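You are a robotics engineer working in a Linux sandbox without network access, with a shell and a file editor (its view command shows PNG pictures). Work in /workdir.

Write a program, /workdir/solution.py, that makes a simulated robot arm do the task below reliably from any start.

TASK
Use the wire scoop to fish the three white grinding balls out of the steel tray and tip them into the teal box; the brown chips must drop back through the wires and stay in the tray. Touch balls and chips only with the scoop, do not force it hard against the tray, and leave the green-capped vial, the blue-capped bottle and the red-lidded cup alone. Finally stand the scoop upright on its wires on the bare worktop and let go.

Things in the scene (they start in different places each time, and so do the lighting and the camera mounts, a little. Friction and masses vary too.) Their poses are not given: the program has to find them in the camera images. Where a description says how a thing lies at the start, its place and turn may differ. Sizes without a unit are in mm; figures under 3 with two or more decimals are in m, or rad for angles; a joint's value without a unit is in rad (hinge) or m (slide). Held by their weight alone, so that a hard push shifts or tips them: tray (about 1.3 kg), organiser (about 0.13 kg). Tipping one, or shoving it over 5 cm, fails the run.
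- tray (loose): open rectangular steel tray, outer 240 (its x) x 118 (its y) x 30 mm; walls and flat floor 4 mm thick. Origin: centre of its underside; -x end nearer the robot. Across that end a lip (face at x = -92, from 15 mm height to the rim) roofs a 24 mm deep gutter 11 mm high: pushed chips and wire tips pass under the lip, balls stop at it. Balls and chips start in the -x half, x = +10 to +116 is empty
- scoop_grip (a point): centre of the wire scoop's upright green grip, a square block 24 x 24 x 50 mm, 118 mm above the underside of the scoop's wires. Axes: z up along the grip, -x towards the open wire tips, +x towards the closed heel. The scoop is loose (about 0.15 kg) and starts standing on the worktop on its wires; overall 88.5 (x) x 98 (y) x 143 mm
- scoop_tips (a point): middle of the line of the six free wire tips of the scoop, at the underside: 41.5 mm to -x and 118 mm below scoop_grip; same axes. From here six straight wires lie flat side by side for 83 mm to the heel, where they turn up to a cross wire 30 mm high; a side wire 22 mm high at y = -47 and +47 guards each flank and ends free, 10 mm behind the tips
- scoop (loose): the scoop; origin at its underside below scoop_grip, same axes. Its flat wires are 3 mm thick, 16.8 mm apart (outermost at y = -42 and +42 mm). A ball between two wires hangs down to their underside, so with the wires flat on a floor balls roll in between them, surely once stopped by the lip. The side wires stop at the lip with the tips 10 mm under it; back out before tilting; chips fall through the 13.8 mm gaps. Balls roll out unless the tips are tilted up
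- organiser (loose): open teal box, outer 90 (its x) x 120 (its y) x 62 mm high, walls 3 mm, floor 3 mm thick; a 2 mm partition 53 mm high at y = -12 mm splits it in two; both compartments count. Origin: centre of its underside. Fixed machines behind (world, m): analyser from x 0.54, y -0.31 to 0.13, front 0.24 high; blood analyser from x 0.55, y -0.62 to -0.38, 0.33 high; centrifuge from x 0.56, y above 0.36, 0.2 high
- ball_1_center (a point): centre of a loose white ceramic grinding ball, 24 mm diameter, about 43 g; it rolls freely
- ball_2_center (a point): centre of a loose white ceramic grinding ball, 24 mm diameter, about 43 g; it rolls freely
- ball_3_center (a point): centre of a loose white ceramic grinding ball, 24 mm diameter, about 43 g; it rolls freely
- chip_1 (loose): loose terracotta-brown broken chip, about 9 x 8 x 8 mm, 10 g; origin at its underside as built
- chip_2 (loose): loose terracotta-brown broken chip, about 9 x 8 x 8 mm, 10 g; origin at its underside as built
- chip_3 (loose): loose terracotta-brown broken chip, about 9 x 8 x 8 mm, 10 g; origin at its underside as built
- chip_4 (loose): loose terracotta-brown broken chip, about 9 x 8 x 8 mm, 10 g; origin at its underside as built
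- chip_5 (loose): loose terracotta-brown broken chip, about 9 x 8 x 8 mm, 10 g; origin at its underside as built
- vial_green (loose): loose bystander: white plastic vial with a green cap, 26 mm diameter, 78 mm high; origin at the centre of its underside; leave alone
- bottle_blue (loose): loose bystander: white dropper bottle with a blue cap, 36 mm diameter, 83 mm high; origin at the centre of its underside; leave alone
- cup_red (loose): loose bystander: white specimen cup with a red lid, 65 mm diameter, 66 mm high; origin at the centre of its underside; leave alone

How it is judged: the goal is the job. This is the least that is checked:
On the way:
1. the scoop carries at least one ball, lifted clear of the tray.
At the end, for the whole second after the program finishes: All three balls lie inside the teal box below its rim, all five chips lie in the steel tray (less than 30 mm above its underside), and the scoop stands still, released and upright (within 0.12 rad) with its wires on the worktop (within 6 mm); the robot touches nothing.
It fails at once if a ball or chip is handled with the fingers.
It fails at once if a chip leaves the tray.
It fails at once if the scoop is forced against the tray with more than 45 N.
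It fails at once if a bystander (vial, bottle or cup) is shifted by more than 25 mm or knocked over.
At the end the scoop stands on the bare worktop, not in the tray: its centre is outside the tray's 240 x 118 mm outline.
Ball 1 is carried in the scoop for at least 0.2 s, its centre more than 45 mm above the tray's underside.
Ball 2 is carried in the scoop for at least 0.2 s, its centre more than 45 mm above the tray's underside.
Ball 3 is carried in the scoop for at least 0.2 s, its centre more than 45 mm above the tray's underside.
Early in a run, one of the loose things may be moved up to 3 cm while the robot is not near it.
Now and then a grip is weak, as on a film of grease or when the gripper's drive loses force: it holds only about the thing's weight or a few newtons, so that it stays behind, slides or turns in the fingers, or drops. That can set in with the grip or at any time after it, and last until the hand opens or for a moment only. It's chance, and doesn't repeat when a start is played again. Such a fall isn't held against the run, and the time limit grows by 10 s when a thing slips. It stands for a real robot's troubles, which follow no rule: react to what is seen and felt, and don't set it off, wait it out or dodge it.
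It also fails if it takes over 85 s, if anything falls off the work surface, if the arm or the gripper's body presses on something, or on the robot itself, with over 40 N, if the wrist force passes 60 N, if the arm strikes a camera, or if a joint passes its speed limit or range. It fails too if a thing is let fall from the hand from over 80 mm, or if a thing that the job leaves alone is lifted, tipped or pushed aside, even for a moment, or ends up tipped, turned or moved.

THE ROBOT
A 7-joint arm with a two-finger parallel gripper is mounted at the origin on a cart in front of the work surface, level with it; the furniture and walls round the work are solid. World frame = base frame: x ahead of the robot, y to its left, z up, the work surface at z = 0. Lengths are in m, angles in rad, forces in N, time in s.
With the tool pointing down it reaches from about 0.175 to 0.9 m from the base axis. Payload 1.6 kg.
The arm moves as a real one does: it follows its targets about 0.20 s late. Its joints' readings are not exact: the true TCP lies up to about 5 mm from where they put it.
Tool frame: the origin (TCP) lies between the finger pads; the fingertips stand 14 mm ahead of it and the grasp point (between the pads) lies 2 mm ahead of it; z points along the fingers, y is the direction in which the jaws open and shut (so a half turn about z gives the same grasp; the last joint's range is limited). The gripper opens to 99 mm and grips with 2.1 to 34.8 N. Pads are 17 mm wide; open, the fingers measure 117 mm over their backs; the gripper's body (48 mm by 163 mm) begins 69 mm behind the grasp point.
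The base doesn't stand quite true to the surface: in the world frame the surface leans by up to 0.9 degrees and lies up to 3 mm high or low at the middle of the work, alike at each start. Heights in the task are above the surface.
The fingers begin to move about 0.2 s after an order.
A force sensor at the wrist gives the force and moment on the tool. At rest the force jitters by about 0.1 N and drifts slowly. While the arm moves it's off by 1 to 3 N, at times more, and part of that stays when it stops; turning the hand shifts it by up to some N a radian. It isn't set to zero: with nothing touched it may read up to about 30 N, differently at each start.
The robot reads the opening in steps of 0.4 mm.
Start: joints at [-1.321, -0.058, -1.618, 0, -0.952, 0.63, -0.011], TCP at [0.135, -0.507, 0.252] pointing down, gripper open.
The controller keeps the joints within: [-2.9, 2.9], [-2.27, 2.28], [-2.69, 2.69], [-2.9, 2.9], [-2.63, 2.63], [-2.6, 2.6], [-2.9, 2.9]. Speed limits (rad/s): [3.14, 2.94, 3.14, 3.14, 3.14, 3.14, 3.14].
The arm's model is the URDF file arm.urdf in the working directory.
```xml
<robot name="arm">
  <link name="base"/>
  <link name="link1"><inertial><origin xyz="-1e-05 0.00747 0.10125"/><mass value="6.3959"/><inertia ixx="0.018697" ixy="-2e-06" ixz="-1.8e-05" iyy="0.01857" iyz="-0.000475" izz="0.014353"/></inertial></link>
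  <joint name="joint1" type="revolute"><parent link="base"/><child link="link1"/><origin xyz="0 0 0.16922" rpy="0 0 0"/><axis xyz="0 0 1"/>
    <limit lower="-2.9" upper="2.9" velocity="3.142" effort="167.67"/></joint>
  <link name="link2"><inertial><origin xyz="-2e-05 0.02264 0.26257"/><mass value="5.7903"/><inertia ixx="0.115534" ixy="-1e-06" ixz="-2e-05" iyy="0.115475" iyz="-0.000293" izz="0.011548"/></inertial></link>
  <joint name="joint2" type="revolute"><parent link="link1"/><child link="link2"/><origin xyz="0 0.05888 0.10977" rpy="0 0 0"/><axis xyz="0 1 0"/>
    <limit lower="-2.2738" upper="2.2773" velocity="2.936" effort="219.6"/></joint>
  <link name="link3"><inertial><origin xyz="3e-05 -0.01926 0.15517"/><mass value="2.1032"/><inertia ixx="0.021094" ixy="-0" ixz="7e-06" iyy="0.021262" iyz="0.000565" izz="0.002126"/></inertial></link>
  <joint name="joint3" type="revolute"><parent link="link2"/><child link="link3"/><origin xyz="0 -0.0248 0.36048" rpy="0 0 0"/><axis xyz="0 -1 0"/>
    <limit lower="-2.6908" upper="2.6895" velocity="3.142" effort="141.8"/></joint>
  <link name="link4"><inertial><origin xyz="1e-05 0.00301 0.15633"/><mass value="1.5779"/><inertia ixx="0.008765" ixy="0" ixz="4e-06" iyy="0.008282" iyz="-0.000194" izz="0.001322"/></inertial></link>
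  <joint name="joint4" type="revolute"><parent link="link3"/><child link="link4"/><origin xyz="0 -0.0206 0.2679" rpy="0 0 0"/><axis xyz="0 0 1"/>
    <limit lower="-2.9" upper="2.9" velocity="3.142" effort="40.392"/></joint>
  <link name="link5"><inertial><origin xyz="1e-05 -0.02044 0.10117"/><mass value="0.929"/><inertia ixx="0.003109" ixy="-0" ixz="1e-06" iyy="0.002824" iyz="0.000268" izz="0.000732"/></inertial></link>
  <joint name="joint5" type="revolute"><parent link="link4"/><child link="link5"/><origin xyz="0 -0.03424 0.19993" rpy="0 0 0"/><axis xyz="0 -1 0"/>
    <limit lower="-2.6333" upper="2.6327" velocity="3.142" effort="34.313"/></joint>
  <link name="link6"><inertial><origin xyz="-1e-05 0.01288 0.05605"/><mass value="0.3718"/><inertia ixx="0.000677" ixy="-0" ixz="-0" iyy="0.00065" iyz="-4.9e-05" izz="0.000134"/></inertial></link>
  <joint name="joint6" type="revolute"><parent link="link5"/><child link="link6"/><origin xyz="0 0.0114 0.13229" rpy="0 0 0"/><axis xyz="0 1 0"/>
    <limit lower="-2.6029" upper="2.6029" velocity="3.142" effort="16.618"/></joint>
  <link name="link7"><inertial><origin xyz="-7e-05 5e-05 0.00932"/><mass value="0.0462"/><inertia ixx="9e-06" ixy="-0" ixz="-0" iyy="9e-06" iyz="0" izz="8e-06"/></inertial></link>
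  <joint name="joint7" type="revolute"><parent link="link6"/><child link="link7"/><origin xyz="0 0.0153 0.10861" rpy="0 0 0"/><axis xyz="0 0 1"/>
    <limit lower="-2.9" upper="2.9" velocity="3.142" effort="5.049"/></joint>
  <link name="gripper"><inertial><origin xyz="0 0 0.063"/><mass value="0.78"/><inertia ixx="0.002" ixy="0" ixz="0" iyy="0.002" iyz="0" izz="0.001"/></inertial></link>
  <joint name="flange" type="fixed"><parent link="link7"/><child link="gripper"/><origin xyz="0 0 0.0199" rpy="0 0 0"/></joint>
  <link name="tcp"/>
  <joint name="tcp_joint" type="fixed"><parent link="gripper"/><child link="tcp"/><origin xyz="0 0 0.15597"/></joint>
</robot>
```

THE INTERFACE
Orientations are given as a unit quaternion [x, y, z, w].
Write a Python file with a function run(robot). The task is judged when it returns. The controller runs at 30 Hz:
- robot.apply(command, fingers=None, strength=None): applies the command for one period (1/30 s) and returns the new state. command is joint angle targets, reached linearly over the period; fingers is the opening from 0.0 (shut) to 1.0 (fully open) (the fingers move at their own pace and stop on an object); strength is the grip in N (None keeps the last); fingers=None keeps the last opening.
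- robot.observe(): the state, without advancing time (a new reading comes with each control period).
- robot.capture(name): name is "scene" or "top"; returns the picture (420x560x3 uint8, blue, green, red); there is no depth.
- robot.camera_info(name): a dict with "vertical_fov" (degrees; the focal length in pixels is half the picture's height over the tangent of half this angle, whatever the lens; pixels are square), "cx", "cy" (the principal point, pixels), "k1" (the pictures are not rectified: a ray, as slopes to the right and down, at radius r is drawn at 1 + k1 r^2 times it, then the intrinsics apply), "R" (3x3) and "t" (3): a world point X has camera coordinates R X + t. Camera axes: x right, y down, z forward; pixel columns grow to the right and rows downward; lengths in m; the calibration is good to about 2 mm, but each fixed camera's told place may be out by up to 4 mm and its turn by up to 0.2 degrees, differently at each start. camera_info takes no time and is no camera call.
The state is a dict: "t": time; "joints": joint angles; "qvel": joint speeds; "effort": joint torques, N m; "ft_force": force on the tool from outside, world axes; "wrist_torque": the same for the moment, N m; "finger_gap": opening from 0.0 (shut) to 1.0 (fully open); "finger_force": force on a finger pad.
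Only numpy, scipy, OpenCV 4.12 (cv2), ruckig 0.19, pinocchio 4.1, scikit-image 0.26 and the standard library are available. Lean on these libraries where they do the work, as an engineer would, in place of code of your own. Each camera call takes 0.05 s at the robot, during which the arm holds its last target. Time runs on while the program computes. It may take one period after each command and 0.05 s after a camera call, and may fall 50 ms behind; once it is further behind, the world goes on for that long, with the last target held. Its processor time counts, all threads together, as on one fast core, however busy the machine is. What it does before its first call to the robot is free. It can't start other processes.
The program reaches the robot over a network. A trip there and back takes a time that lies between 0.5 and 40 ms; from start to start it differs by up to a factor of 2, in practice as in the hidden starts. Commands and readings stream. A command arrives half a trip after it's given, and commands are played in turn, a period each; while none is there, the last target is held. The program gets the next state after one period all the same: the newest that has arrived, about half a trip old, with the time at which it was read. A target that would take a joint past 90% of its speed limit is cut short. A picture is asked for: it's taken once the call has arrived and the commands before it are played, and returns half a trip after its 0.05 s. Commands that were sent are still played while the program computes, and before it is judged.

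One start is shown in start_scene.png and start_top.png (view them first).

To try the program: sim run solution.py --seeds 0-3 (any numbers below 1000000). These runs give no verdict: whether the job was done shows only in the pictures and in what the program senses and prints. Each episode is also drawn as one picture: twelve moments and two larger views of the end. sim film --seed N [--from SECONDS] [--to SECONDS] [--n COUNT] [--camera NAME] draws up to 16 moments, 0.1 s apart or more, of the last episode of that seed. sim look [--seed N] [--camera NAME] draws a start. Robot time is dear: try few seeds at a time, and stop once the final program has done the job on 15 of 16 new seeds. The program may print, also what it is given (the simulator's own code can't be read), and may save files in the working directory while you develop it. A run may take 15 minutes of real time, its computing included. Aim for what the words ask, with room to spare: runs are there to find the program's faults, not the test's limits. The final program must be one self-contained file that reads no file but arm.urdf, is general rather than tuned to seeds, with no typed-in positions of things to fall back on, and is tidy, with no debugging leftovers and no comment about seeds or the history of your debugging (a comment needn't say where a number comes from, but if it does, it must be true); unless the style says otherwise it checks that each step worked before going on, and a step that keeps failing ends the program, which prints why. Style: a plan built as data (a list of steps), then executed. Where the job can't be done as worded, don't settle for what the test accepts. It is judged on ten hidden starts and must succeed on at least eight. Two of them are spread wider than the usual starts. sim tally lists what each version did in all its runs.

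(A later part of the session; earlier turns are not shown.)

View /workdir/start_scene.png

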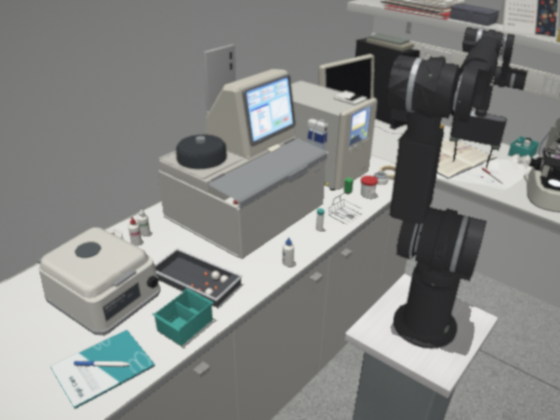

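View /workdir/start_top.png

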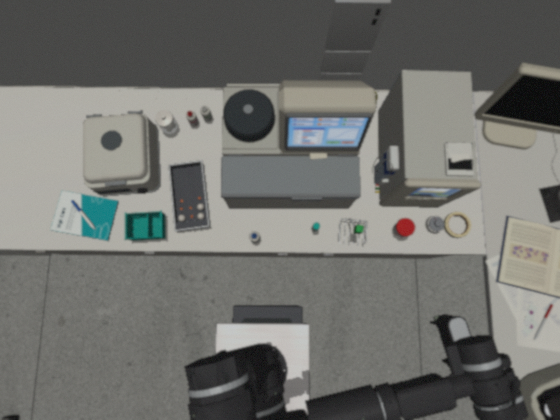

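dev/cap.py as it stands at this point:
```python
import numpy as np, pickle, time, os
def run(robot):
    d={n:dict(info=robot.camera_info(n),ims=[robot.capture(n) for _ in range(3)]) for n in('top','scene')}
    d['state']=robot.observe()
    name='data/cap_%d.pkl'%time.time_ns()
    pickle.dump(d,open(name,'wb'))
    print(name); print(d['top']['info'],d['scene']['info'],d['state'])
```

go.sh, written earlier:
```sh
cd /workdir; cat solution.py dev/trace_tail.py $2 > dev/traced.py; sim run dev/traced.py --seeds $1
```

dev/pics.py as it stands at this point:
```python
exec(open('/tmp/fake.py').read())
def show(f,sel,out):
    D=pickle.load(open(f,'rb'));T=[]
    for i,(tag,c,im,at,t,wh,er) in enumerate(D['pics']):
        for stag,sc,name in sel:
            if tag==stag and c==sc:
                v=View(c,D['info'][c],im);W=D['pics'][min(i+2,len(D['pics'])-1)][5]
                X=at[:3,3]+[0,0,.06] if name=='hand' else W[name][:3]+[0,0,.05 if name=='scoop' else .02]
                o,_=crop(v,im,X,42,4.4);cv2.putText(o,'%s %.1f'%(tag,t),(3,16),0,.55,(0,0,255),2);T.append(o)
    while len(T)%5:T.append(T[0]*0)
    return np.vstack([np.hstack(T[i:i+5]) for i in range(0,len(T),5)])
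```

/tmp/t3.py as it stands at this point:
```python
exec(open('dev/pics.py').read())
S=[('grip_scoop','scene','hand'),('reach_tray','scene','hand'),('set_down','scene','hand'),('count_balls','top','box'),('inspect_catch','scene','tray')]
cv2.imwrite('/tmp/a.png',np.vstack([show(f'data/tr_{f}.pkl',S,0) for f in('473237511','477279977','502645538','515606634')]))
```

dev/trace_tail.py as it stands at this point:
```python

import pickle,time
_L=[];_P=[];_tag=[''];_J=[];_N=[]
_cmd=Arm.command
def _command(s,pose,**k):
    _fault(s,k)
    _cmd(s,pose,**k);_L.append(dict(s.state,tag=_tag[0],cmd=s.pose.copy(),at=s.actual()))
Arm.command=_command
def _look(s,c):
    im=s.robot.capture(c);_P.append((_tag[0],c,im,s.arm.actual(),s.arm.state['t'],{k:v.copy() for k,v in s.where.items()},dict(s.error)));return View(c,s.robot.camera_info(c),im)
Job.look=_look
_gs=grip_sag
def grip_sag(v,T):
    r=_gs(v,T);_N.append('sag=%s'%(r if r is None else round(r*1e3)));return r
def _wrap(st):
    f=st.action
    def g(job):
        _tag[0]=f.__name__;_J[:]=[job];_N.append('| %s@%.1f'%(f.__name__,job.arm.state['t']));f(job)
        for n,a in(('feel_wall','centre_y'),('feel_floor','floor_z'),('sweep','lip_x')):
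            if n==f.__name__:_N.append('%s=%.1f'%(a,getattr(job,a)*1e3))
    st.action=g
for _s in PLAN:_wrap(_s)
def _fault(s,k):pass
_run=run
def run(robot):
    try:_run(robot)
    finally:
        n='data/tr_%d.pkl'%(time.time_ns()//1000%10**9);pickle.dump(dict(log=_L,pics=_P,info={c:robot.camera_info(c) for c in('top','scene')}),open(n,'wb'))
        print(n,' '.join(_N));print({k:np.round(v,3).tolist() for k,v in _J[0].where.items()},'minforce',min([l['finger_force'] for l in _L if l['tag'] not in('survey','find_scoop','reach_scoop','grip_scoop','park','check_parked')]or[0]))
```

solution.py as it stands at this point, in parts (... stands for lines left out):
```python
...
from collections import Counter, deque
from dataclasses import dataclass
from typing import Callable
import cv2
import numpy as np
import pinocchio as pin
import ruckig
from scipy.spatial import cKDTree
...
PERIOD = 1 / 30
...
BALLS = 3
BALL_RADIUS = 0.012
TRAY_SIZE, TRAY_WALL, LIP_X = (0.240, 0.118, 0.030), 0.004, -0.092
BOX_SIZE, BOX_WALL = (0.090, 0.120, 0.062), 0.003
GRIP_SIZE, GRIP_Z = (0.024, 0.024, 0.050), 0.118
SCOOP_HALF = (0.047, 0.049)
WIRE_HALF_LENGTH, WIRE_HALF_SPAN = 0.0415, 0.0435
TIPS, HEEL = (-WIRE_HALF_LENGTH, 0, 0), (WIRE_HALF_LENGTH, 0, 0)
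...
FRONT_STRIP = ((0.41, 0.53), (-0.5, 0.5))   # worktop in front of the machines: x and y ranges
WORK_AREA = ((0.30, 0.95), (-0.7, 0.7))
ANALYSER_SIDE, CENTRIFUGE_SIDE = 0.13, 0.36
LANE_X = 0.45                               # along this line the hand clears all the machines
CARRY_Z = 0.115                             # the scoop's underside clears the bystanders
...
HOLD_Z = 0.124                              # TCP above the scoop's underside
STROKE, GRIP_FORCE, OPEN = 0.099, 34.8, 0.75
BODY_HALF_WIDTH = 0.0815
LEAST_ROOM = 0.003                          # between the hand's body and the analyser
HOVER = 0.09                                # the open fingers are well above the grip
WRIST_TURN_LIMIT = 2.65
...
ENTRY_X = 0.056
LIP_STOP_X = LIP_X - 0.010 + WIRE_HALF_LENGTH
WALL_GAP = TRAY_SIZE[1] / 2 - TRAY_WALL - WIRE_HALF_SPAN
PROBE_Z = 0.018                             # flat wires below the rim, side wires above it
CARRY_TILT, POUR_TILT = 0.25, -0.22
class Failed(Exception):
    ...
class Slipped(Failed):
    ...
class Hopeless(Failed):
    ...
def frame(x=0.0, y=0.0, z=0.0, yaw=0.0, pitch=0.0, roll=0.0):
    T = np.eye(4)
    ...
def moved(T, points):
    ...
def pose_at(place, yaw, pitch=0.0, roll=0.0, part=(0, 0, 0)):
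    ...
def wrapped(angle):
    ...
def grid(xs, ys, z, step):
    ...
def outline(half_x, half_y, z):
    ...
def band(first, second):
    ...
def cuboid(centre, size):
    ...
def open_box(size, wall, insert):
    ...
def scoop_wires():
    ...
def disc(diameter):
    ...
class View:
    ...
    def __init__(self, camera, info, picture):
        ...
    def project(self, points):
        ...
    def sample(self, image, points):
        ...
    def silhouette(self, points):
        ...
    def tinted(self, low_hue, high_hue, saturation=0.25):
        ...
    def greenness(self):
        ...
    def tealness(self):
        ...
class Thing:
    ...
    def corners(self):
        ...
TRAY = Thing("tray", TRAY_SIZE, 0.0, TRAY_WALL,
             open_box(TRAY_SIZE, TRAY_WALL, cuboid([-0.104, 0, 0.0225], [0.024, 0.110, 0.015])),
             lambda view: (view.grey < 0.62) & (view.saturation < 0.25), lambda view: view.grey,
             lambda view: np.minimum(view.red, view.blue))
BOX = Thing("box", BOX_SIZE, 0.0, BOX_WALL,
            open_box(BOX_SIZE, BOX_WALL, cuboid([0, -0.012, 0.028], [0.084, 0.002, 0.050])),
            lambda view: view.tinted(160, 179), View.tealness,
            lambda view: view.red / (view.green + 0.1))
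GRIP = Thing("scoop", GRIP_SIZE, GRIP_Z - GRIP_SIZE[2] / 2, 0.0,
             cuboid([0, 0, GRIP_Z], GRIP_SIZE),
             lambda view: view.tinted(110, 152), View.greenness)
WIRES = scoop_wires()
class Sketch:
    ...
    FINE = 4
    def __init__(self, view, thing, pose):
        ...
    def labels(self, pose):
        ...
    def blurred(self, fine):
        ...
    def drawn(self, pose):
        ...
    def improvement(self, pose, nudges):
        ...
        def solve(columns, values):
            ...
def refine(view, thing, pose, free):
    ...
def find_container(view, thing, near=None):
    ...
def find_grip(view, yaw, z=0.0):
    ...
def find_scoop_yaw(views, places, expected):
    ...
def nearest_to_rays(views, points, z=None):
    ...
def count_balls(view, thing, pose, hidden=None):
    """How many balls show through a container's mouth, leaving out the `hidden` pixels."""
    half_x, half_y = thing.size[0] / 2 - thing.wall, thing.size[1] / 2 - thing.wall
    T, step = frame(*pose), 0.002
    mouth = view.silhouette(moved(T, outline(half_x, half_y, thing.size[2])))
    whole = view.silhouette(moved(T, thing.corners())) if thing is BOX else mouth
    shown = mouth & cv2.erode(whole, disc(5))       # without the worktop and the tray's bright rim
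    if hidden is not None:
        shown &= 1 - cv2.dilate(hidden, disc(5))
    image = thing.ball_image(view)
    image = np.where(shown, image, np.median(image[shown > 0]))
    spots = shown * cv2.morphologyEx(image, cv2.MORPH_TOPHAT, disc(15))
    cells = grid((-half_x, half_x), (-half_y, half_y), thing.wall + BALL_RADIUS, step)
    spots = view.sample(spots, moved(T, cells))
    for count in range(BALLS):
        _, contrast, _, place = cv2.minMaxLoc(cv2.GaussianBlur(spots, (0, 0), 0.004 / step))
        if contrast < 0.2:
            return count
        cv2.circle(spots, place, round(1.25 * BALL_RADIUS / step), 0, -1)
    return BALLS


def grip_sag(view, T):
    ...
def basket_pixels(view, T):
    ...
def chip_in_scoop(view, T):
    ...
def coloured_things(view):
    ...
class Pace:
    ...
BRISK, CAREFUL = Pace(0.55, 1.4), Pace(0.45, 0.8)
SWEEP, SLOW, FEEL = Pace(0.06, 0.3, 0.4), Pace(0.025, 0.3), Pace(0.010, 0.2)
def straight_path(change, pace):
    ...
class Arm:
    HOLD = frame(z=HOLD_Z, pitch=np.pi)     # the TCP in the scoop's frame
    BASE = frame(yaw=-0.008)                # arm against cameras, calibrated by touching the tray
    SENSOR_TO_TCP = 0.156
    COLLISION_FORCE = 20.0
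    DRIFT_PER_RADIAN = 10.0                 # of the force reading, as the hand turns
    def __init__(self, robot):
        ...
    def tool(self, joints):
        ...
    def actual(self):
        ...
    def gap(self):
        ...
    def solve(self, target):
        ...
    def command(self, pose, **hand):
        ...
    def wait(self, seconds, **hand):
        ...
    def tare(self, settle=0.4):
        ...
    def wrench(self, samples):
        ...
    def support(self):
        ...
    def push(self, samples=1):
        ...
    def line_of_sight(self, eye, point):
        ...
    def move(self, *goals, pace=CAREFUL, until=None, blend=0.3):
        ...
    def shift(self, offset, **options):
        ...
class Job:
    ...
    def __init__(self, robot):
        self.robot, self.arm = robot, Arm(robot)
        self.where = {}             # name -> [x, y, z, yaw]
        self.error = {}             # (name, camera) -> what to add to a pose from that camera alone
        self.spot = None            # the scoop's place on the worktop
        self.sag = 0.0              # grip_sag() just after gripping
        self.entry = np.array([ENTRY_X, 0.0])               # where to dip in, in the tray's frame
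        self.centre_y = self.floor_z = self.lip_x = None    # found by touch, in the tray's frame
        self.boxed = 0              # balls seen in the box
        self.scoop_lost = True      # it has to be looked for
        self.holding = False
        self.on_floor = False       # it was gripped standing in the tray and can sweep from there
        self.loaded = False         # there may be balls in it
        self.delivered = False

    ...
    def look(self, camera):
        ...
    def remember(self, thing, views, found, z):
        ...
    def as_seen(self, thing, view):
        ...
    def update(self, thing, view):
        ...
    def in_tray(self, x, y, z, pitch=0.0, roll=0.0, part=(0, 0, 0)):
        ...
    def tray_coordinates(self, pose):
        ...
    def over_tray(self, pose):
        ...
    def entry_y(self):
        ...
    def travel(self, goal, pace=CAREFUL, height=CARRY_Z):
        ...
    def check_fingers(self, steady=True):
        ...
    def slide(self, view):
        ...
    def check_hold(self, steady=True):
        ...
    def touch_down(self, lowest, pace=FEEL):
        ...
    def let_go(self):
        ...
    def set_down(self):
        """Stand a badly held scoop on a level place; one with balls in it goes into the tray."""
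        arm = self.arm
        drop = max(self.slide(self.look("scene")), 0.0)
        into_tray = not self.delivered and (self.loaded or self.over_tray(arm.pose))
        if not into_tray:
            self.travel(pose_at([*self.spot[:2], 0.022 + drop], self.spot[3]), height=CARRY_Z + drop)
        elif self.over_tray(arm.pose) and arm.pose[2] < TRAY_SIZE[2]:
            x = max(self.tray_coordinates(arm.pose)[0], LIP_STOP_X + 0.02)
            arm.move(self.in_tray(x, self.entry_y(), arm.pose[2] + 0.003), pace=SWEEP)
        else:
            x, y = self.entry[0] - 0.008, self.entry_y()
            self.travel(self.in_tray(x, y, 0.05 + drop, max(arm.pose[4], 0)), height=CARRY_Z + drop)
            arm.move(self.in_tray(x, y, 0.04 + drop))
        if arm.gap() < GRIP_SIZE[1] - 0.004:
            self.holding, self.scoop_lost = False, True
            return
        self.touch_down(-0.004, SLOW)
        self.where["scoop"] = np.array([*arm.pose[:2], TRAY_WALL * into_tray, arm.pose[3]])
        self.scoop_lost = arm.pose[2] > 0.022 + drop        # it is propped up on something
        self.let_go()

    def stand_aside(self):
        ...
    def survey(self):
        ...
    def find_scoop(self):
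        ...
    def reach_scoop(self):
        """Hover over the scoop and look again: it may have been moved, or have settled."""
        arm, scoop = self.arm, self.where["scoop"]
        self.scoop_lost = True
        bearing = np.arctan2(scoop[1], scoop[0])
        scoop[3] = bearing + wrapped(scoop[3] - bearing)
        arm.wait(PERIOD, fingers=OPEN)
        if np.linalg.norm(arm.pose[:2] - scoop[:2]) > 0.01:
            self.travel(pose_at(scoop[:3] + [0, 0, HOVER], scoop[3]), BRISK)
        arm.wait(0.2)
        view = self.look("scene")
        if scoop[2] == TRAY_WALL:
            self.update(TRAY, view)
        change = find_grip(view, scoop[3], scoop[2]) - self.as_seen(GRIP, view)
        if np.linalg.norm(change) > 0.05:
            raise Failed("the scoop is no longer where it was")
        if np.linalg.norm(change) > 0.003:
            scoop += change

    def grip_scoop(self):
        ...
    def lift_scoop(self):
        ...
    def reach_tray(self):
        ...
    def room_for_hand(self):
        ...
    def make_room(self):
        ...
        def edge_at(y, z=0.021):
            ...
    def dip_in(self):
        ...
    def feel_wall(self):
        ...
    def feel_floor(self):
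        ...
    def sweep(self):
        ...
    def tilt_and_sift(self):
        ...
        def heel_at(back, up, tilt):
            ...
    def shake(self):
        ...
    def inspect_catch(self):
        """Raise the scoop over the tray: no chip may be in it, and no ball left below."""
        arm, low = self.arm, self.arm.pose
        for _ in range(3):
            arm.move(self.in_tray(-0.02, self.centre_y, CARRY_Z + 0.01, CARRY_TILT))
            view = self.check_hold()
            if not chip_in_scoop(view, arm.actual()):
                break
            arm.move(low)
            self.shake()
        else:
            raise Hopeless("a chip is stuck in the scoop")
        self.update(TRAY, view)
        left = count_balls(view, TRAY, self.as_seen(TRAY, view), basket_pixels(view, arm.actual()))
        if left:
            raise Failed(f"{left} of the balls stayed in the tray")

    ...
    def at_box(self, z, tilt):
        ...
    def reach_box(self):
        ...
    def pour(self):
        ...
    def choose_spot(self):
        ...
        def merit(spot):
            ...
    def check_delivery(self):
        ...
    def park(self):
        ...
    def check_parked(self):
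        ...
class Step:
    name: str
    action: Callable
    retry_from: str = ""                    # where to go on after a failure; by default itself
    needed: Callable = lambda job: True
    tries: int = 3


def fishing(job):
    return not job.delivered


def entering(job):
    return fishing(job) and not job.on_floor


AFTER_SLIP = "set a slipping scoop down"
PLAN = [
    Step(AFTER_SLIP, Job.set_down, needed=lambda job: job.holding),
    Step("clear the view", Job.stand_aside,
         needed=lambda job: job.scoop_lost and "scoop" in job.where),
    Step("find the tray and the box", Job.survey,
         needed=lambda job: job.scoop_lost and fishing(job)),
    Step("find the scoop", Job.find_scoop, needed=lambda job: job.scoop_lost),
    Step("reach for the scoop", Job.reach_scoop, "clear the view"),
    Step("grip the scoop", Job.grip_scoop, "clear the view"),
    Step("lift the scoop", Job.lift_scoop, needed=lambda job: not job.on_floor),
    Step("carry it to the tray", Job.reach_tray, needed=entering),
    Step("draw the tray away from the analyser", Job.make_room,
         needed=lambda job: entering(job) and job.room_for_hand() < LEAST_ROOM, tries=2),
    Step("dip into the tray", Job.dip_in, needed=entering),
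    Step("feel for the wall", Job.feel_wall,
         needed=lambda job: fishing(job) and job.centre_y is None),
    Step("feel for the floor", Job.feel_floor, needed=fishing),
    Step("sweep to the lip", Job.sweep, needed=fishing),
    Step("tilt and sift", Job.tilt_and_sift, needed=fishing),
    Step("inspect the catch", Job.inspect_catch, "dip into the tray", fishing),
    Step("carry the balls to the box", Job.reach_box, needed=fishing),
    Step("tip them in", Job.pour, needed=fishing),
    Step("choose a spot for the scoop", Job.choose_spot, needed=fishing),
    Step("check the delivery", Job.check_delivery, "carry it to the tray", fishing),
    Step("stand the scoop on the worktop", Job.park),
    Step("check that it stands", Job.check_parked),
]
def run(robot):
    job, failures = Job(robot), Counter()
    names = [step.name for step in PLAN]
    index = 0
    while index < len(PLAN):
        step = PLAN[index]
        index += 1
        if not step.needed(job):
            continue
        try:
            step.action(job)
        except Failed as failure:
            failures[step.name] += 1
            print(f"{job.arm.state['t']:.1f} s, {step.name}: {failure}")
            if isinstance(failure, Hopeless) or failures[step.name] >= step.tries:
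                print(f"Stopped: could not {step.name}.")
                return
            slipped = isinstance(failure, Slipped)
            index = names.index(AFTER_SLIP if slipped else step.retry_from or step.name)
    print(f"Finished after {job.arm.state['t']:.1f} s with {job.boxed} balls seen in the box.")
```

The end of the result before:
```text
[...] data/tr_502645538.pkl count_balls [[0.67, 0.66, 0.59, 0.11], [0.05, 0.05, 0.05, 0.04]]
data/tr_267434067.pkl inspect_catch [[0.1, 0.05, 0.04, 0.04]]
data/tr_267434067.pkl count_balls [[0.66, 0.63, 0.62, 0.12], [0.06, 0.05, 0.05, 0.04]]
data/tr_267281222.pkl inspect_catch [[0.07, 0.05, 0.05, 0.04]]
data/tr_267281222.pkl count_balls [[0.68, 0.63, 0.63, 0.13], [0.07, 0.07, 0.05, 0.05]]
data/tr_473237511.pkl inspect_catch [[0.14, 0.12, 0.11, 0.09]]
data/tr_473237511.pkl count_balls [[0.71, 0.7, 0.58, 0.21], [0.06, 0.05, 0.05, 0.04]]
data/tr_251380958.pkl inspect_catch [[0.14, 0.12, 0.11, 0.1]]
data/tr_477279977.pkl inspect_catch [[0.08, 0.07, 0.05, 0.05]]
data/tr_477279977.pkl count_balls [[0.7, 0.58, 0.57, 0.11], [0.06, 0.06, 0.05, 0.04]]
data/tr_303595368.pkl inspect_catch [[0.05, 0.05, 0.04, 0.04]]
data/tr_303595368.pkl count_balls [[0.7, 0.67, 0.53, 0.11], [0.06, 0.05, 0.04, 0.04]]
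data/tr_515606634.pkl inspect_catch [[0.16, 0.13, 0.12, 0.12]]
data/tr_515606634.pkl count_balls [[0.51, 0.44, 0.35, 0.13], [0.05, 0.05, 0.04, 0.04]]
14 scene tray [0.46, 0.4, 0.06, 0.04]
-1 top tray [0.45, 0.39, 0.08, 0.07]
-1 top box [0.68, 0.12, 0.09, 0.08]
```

```bash
cd /workdir; python3 - <<'E'
exec(open('/tmp/ed.py').read())
rep("contrast < 0.2:","contrast < 0.23:")
rep('''        left = count_balls(view, TRAY, self.as_seen(TRAY, view), basket_pixels(view, arm.actual()))
''','''        tray = self.as_seen(TRAY, view)
        far_end = moved(frame(*tray), outline(0.05, 0.07, TRAY_SIZE[2]) + [0.08, 0, 0])
        hidden = basket_pixels(view, arm.actual()) | view.silhouette(far_end)   # by the centrifuge
        left = count_balls(view, TRAY, tray, hidden)
''')
rep('''        self.scoop_lost = arm.pose[2] > 0.022 + drop        # it is propped up on something
''','''        if into_tray:
            self.error["scoop", "scene"] = self.error["tray", "scene"] * [1, 1, 0, 0]
        self.scoop_lost = arm.pose[2] > 0.022 + drop        # it is propped up on something
        self.parked = self.delivered and not self.scoop_lost
''')
rep("        self.delivered = False\n","        self.delivered = self.parked = False\n")
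rep('''            self.scoop_lost = True
            raise Slipped("the scoop is not standing upright''','''            self.scoop_lost, self.parked = True, False
            raise Slipped("the scoop is not standing upright''')
rep('Job.reach_scoop, "clear the view")','Job.reach_scoop, "clear the view", unfinished)')
rep('Job.grip_scoop, "clear the view")','Job.grip_scoop, "clear the view", unfinished)')
rep("needed=lambda job: not job.on_floor)","needed=lambda job: unfinished(job) and not job.on_floor)")
rep("Job.park)","Job.park, needed=unfinished)")
rep("def fishing(job):","def unfinished(job):\n    return not job.parked\n\n\ndef fishing(job):")
rep('''    print(f"Finished after {job.arm.state['t']:.1f} s with {job.boxed} balls seen in the box.")''','''    verdict = "Done" if job.boxed == BALLS else "Not done, a ball is missing"
    print(f"{verdict}: {job.boxed} balls seen in the box, scoop parked, {job.arm.state['t']:.1f} s.")''')
save()
E
sed -i "s/,'minforce'.*/)/" dev/trace_tail.py; bash dev/go.sh 14-21
```

```text
seed 14: ran (46.24 s, 0.96 s of it while the program computed)
  peaks (forces smoothed over 0.04 s; joint_speed as a share of its limit): {'wrist_N': 11.07, 'joint_speed': 0.53}
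  printed:
    Done: 3 balls seen in the box, scoop parked, 44.8 s.
    data/tr_750520631.pkl | survey@0.0 | find_scoop@0.0 | reach_scoop@0.0 | grip_scoop@3.2 sag=-3 | lift_scoop@5.0 sag=-1 | reach_tray@6.1 sag=-3 | dip_in@10.3 | feel_wall@12.9 centre_y=-5.3 | feel_floor@15.2 floor_z=6.9 | sweep@17.8 lip_x=-59.0 | tilt_and_sift@22.1 | inspect_catch@25.9 sag=-2 | reach_box@27.1 sag=-3 | pour@31.1 | choose_spot@36.4 | check_delivery@36.4 | park@39.1 sag=-1 | check_parked@44.5
    {'tray': [0.596, 0.237, 0.0, 0.151], 'box': [0.444, 0.383, 0.0, 0.107], 'scoop': [0.465, -0.286, 0.0, 0.338]}
seed 15: ran (44.82 s, 0.9 s of it while the program computed)
  peaks (forces smoothed over 0.04 s; joint_speed as a share of its limit): {'wrist_N': 10.53, 'joint_speed': 0.6}
  printed:
    Done: 3 balls seen in the box, scoop parked, 43.4 s.
    data/tr_764559903.pkl | survey@0.0 | find_scoop@0.0 | reach_scoop@0.0 | grip_scoop@3.7 sag=-1 | lift_scoop@5.8 sag=0 | reach_tray@6.9 sag=-1 | dip_in@10.0 | feel_wall@12.6 centre_y=-2.9 | feel_floor@14.1 floor_z=7.8 | sweep@16.6 lip_x=-55.3 | tilt_and_sift@20.5 | inspect_catch@24.4 sag=1 | reach_box@25.5 sag=-1 | pour@29.6 | choose_spot@34.9 | check_delivery@34.9 | park@37.8 sag=0 | check_parked@43.1
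    {'tray': [0.664, 0.244, 0.0, 0.005], 'box': [0.474, -0.401, 0.0, 0.05], 'scoop': [0.451, 0.311, 0.0, -0.262]}
seed 16: stopped at 3.88 s: the force at the wrist passed 60 N (3.88 s, 0.56 s of it while the program computed)
  peaks (forces smoothed over 0.04 s; joint_speed as a share of its limit): {'wrist_N': 72.05, 'joint_speed': 0.29}
seed 17: ran (52.08 s, 0.89 s of it while the program computed)
  peaks (forces smoothed over 0.04 s; joint_speed as a share of its limit): {'wrist_N': 10.64, 'joint_speed': 0.62}
  printed:
    Done: 3 balls seen in the box, scoop parked, 50.6 s.
    data/tr_752848751.pkl | survey@0.0 | find_scoop@0.0 | reach_scoop@0.0 | grip_scoop@3.8 sag=-5 | lift_scoop@5.8 sag=-5 | reach_tray@6.9 sag=-4 | make_room@10.2 sag=-6 | dip_in@16.6 | feel_wall@19.5 centre_y=-2.9 | feel_floor@21.0 floor_z=6.3 | sweep@23.7 lip_x=-59.5 | tilt_and_sift@28.0 | inspect_catch@31.8 sag=-4 | reach_box@33.0 sag=-3 | pour@36.7 | choose_spot@42.0 | check_delivery@42.0 | park@45.0 sag=-5 | check_parked@50.3
    {'tray': [0.531, 0.226, 0.0, 0.068], 'box': [0.487, -0.397, 0.0, -0.046], 'scoop': [0.461, 0.414, 0.0, 0.188]}
seed 18: ran (46.95 s, 0.93 s of it while the program computed)
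  peaks (forces smoothed over 0.04 s; joint_speed as a share of its limit): {'wrist_N': 13.42, 'joint_speed': 0.53}
  printed:
    Done: 3 balls seen in the box, scoop parked, 45.5 s.
    data/tr_766531582.pkl | survey@0.0 | find_scoop@0.0 | reach_scoop@0.0 | grip_scoop@3.0 sag=-1 | lift_scoop@4.9 sag=-3 | reach_tray@6.0 sag=-3 | dip_in@10.5 | feel_wall@13.1 centre_y=-1.6 | feel_floor@14.7 floor_z=7.5 | sweep@17.3 lip_x=-62.9 | tilt_and_sift@21.9 | inspect_catch@25.8 sag=-1 | reach_box@26.9 sag=-2 | pour@31.3 | choose_spot@36.6 | check_delivery@36.6 | park@39.9 sag=-4 | check_parked@45.2
    {'tray': [0.663, 0.22, 0.0, 0.01], 'box': [0.522, 0.427, 0.0, 0.051], 'scoop': [0.46, -0.353, 0.0, 0.008]}
seed 19: ran (48.86 s, 0.9 s of it while the program computed)
  peaks (forces smoothed over 0.04 s; joint_speed as a share of its limit): {'wrist_N': 10.28, 'joint_speed': 0.62}
  printed:
    Done: 3 balls seen in the box, scoop parked, 47.4 s.
    data/tr_810322064.pkl | survey@0.0 | find_scoop@0.0 | reach_scoop@0.0 | grip_scoop@4.0 sag=2 | lift_scoop@5.9 sag=1 | reach_tray@7.0 sag=0 | dip_in@10.7 | feel_wall@13.2 centre_y=-4.7 | feel_floor@15.5 floor_z=7.1 | sweep@18.1 lip_x=-62.1 | tilt_and_sift@24.2 | inspect_catch@28.1 sag=0 | reach_box@29.2 sag=-3 | pour@33.4 | choose_spot@38.7 | check_delivery@38.7 | park@41.8 sag=1 | check_parked@47.1
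    {'tray': [0.642, 0.28, 0.0, 0.048], 'box': [0.447, -0.371, 0.0, 0.04], 'scoop': [0.487, 0.436, 0.0, -0.322]}
seed 20: ran (2.48 s, 0.73 s of it while the program computed)
  peaks (forces smoothed over 0.04 s; joint_speed as a share of its limit): {'wrist_N': 0.04, 'joint_speed': 0.0}
  printed:
    0.0 s, find the tray and the box: the tray is not to be seen
    0.0 s, find the tray and the box: the tray is not to be seen
    0.0 s, find the tray and the box: the tray is not to be seen
    Stopped: could not find the tray and the box.
    data/tr_761474298.pkl | survey@0.0 | survey@0.0 | survey@0.0
    {}
seed 21: ran (46.76 s, 0.92 s of it while the program computed)
  peaks (forces smoothed over 0.04 s; joint_speed as a share of its limit): {'wrist_N': 14.2, 'joint_speed': 0.53}
  printed:
    Done: 3 balls seen in the box, scoop parked, 45.3 s.
    data/tr_809648422.pkl | survey@0.0 | find_scoop@0.0 | reach_scoop@0.0 | grip_scoop@3.1 sag=-7 | lift_scoop@5.1 sag=-5 | reach_tray@6.2 sag=-9 | dip_in@10.6 | feel_wall@13.2 centre_y=-4.0 | feel_floor@15.4 floor_z=7.1 | sweep@18.0 lip_x=-58.9 | tilt_and_sift@22.2 | inspect_catch@26.1 sag=-7 | reach_box@27.2 sag=-14 | pour@31.4 | choose_spot@36.7 | check_delivery@36.7 | park@39.5 sag=-5 | check_parked@45.0
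    {'tray': [0.629, 0.271, 0.0, 0.014], 'box': [0.479, 0.446, 0.0, 0.057], 'scoop': [0.462, -0.289, 0.0, 0.278]}
seed 14 drawn, picture: /workdir/pics/film_30_14.png
seed 15 drawn, picture: /workdir/pics/film_30_15.png
seed 16 drawn, picture: /workdir/pics/film_30_16.png
seed 17 drawn, picture: /workdir/pics/film_30_17.png
seed 18 drawn, picture: /workdir/pics/film_30_18.png
seed 19 drawn, picture: /workdir/pics/film_30_19.png
seed 20 drawn, picture: /workdir/pics/film_30_20.png
seed 21 drawn, picture: /workdir/pics/film_30_21.png
8 run
```

View /workdir/pics/film_30_16.png

```bash
cd /workdir; sim run dev/cap.py --seeds 16 | grep -o 'data/cap.*pkl' | xargs -I{} mv {} data/s16.pkl; cat > /tmp/t4.py <<'E'
exec(open('/tmp/fake.py').read())
D=pickle.load(open('data/tr_761474298.pkl','rb'))
D0=pickle.load(open('data/s16.pkl','rb'))
pickle.dump({**{c:dict(info=D['info'][c],ims=[D['pics'][i][2]]) for i,c in enumerate(('top','scene'))},'state':D0['state']},open('data/s20.pkl','wb'))
T=[]
for i in(0,1):
    tag,c,im=D['pics'][i][:3];v=View(c,D['info'][c],im);T.append(np.hstack([im,cv2.cvtColor(TRAY.mask(v).astype('u1')*255,8),D0[c]['ims'][0]]))
cv2.imwrite('/tmp/a.png',np.vstack(T))
j=Job(R(D0));j.survey();j.find_scoop();print(j.where,j.error)
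E
python3 /tmp/t4.py
```

View /tmp/a.png

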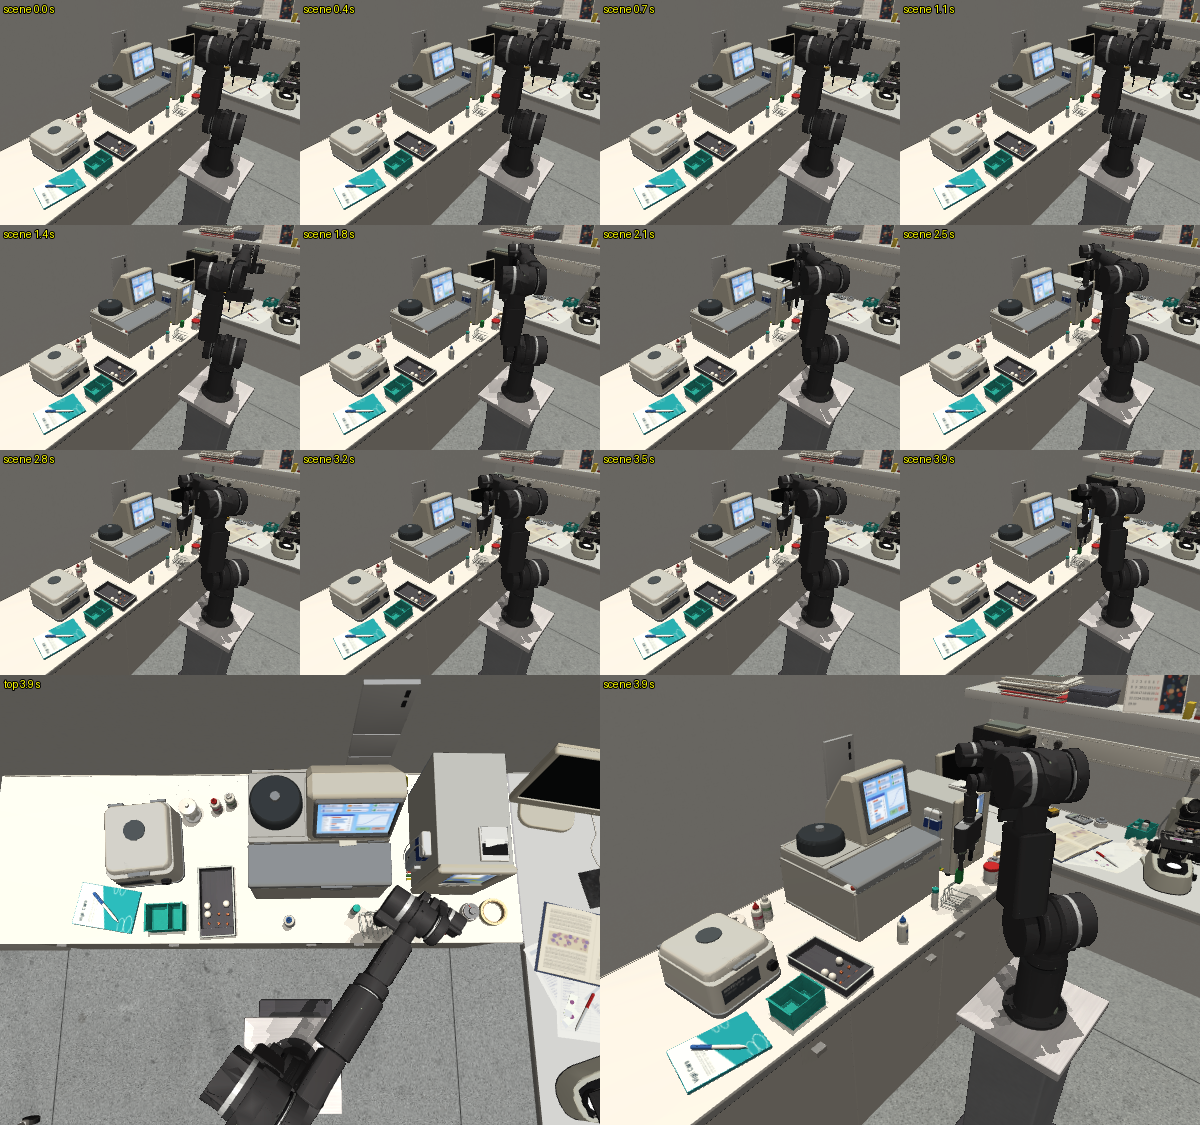

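```text
{'tray': array([0.5359, 0.2594, 0.    , 0.0587]), 'box': array([0.4796, 0.429 , 0.    , 0.0481]), 'scoop': array([ 0.4506, -0.3113,  0.    ,  0.1584])} {('tray', 'top'): array([ 0.002 ,  0.0038,  0.    , -0.0056]), ('tray', 'scene'): array([-0.0009, -0.0043,  0.    ,  0.0056]), ('box', 'top'): array([0.0025, 0.003 , 0.    , 0.0043]), ('box', 'scene'): array([-0.0028, -0.0023,  0.    , -0.0043]), ('scoop', 'top'): array([0.0006, 0.0024, 0.    , 0.    ]), ('scoop', 'scene'): array([ 0.002 , -0.0065,  0.    ,  0.    ])}
```

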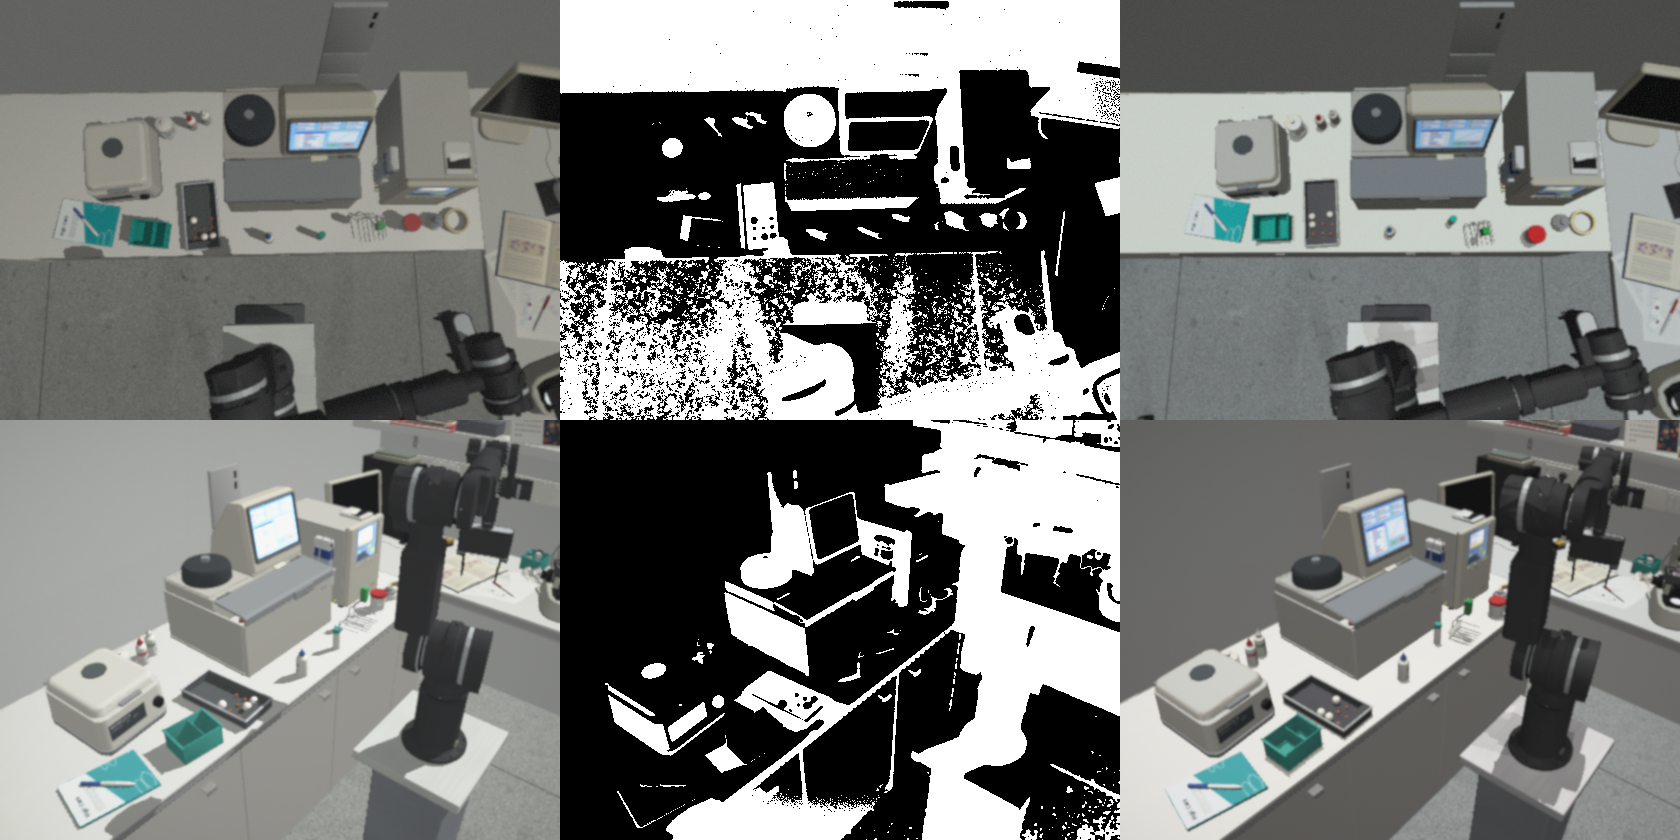

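```bash
cd /workdir; sed -i "s/^    try:_run(robot)/    try:_run(robot)/" dev/trace_tail.py; cat > /tmp/stop.py <<'E'
def _fault(s,k):
    if _tag[0]=='grip_scoop':raise Hopeless('stop')
E
bash dev/go.sh 16 /tmp/stop.py
```

```text
seed 16: ran (4.3 s, 0.61 s of it while the program computed)
  peaks (forces smoothed over 0.04 s; joint_speed as a share of its limit): {'wrist_N': 0.81, 'joint_speed': 0.29}
  printed:
    2.9 s, grip the scoop: stop
    Stopped: could not grip the scoop.
    data/tr_867333506.pkl | survey@0.0 | find_scoop@0.0 | reach_scoop@0.0 | grip_scoop@2.9
    {'tray': [0.536, 0.26, 0.0, 0.059], 'box': [0.48, 0.429, 0.0, 0.047], 'scoop': [0.454, -0.32, 0.0, 0.158]}
seed 16 drawn, picture: /workdir/pics/film_32_16.png
1 run
```

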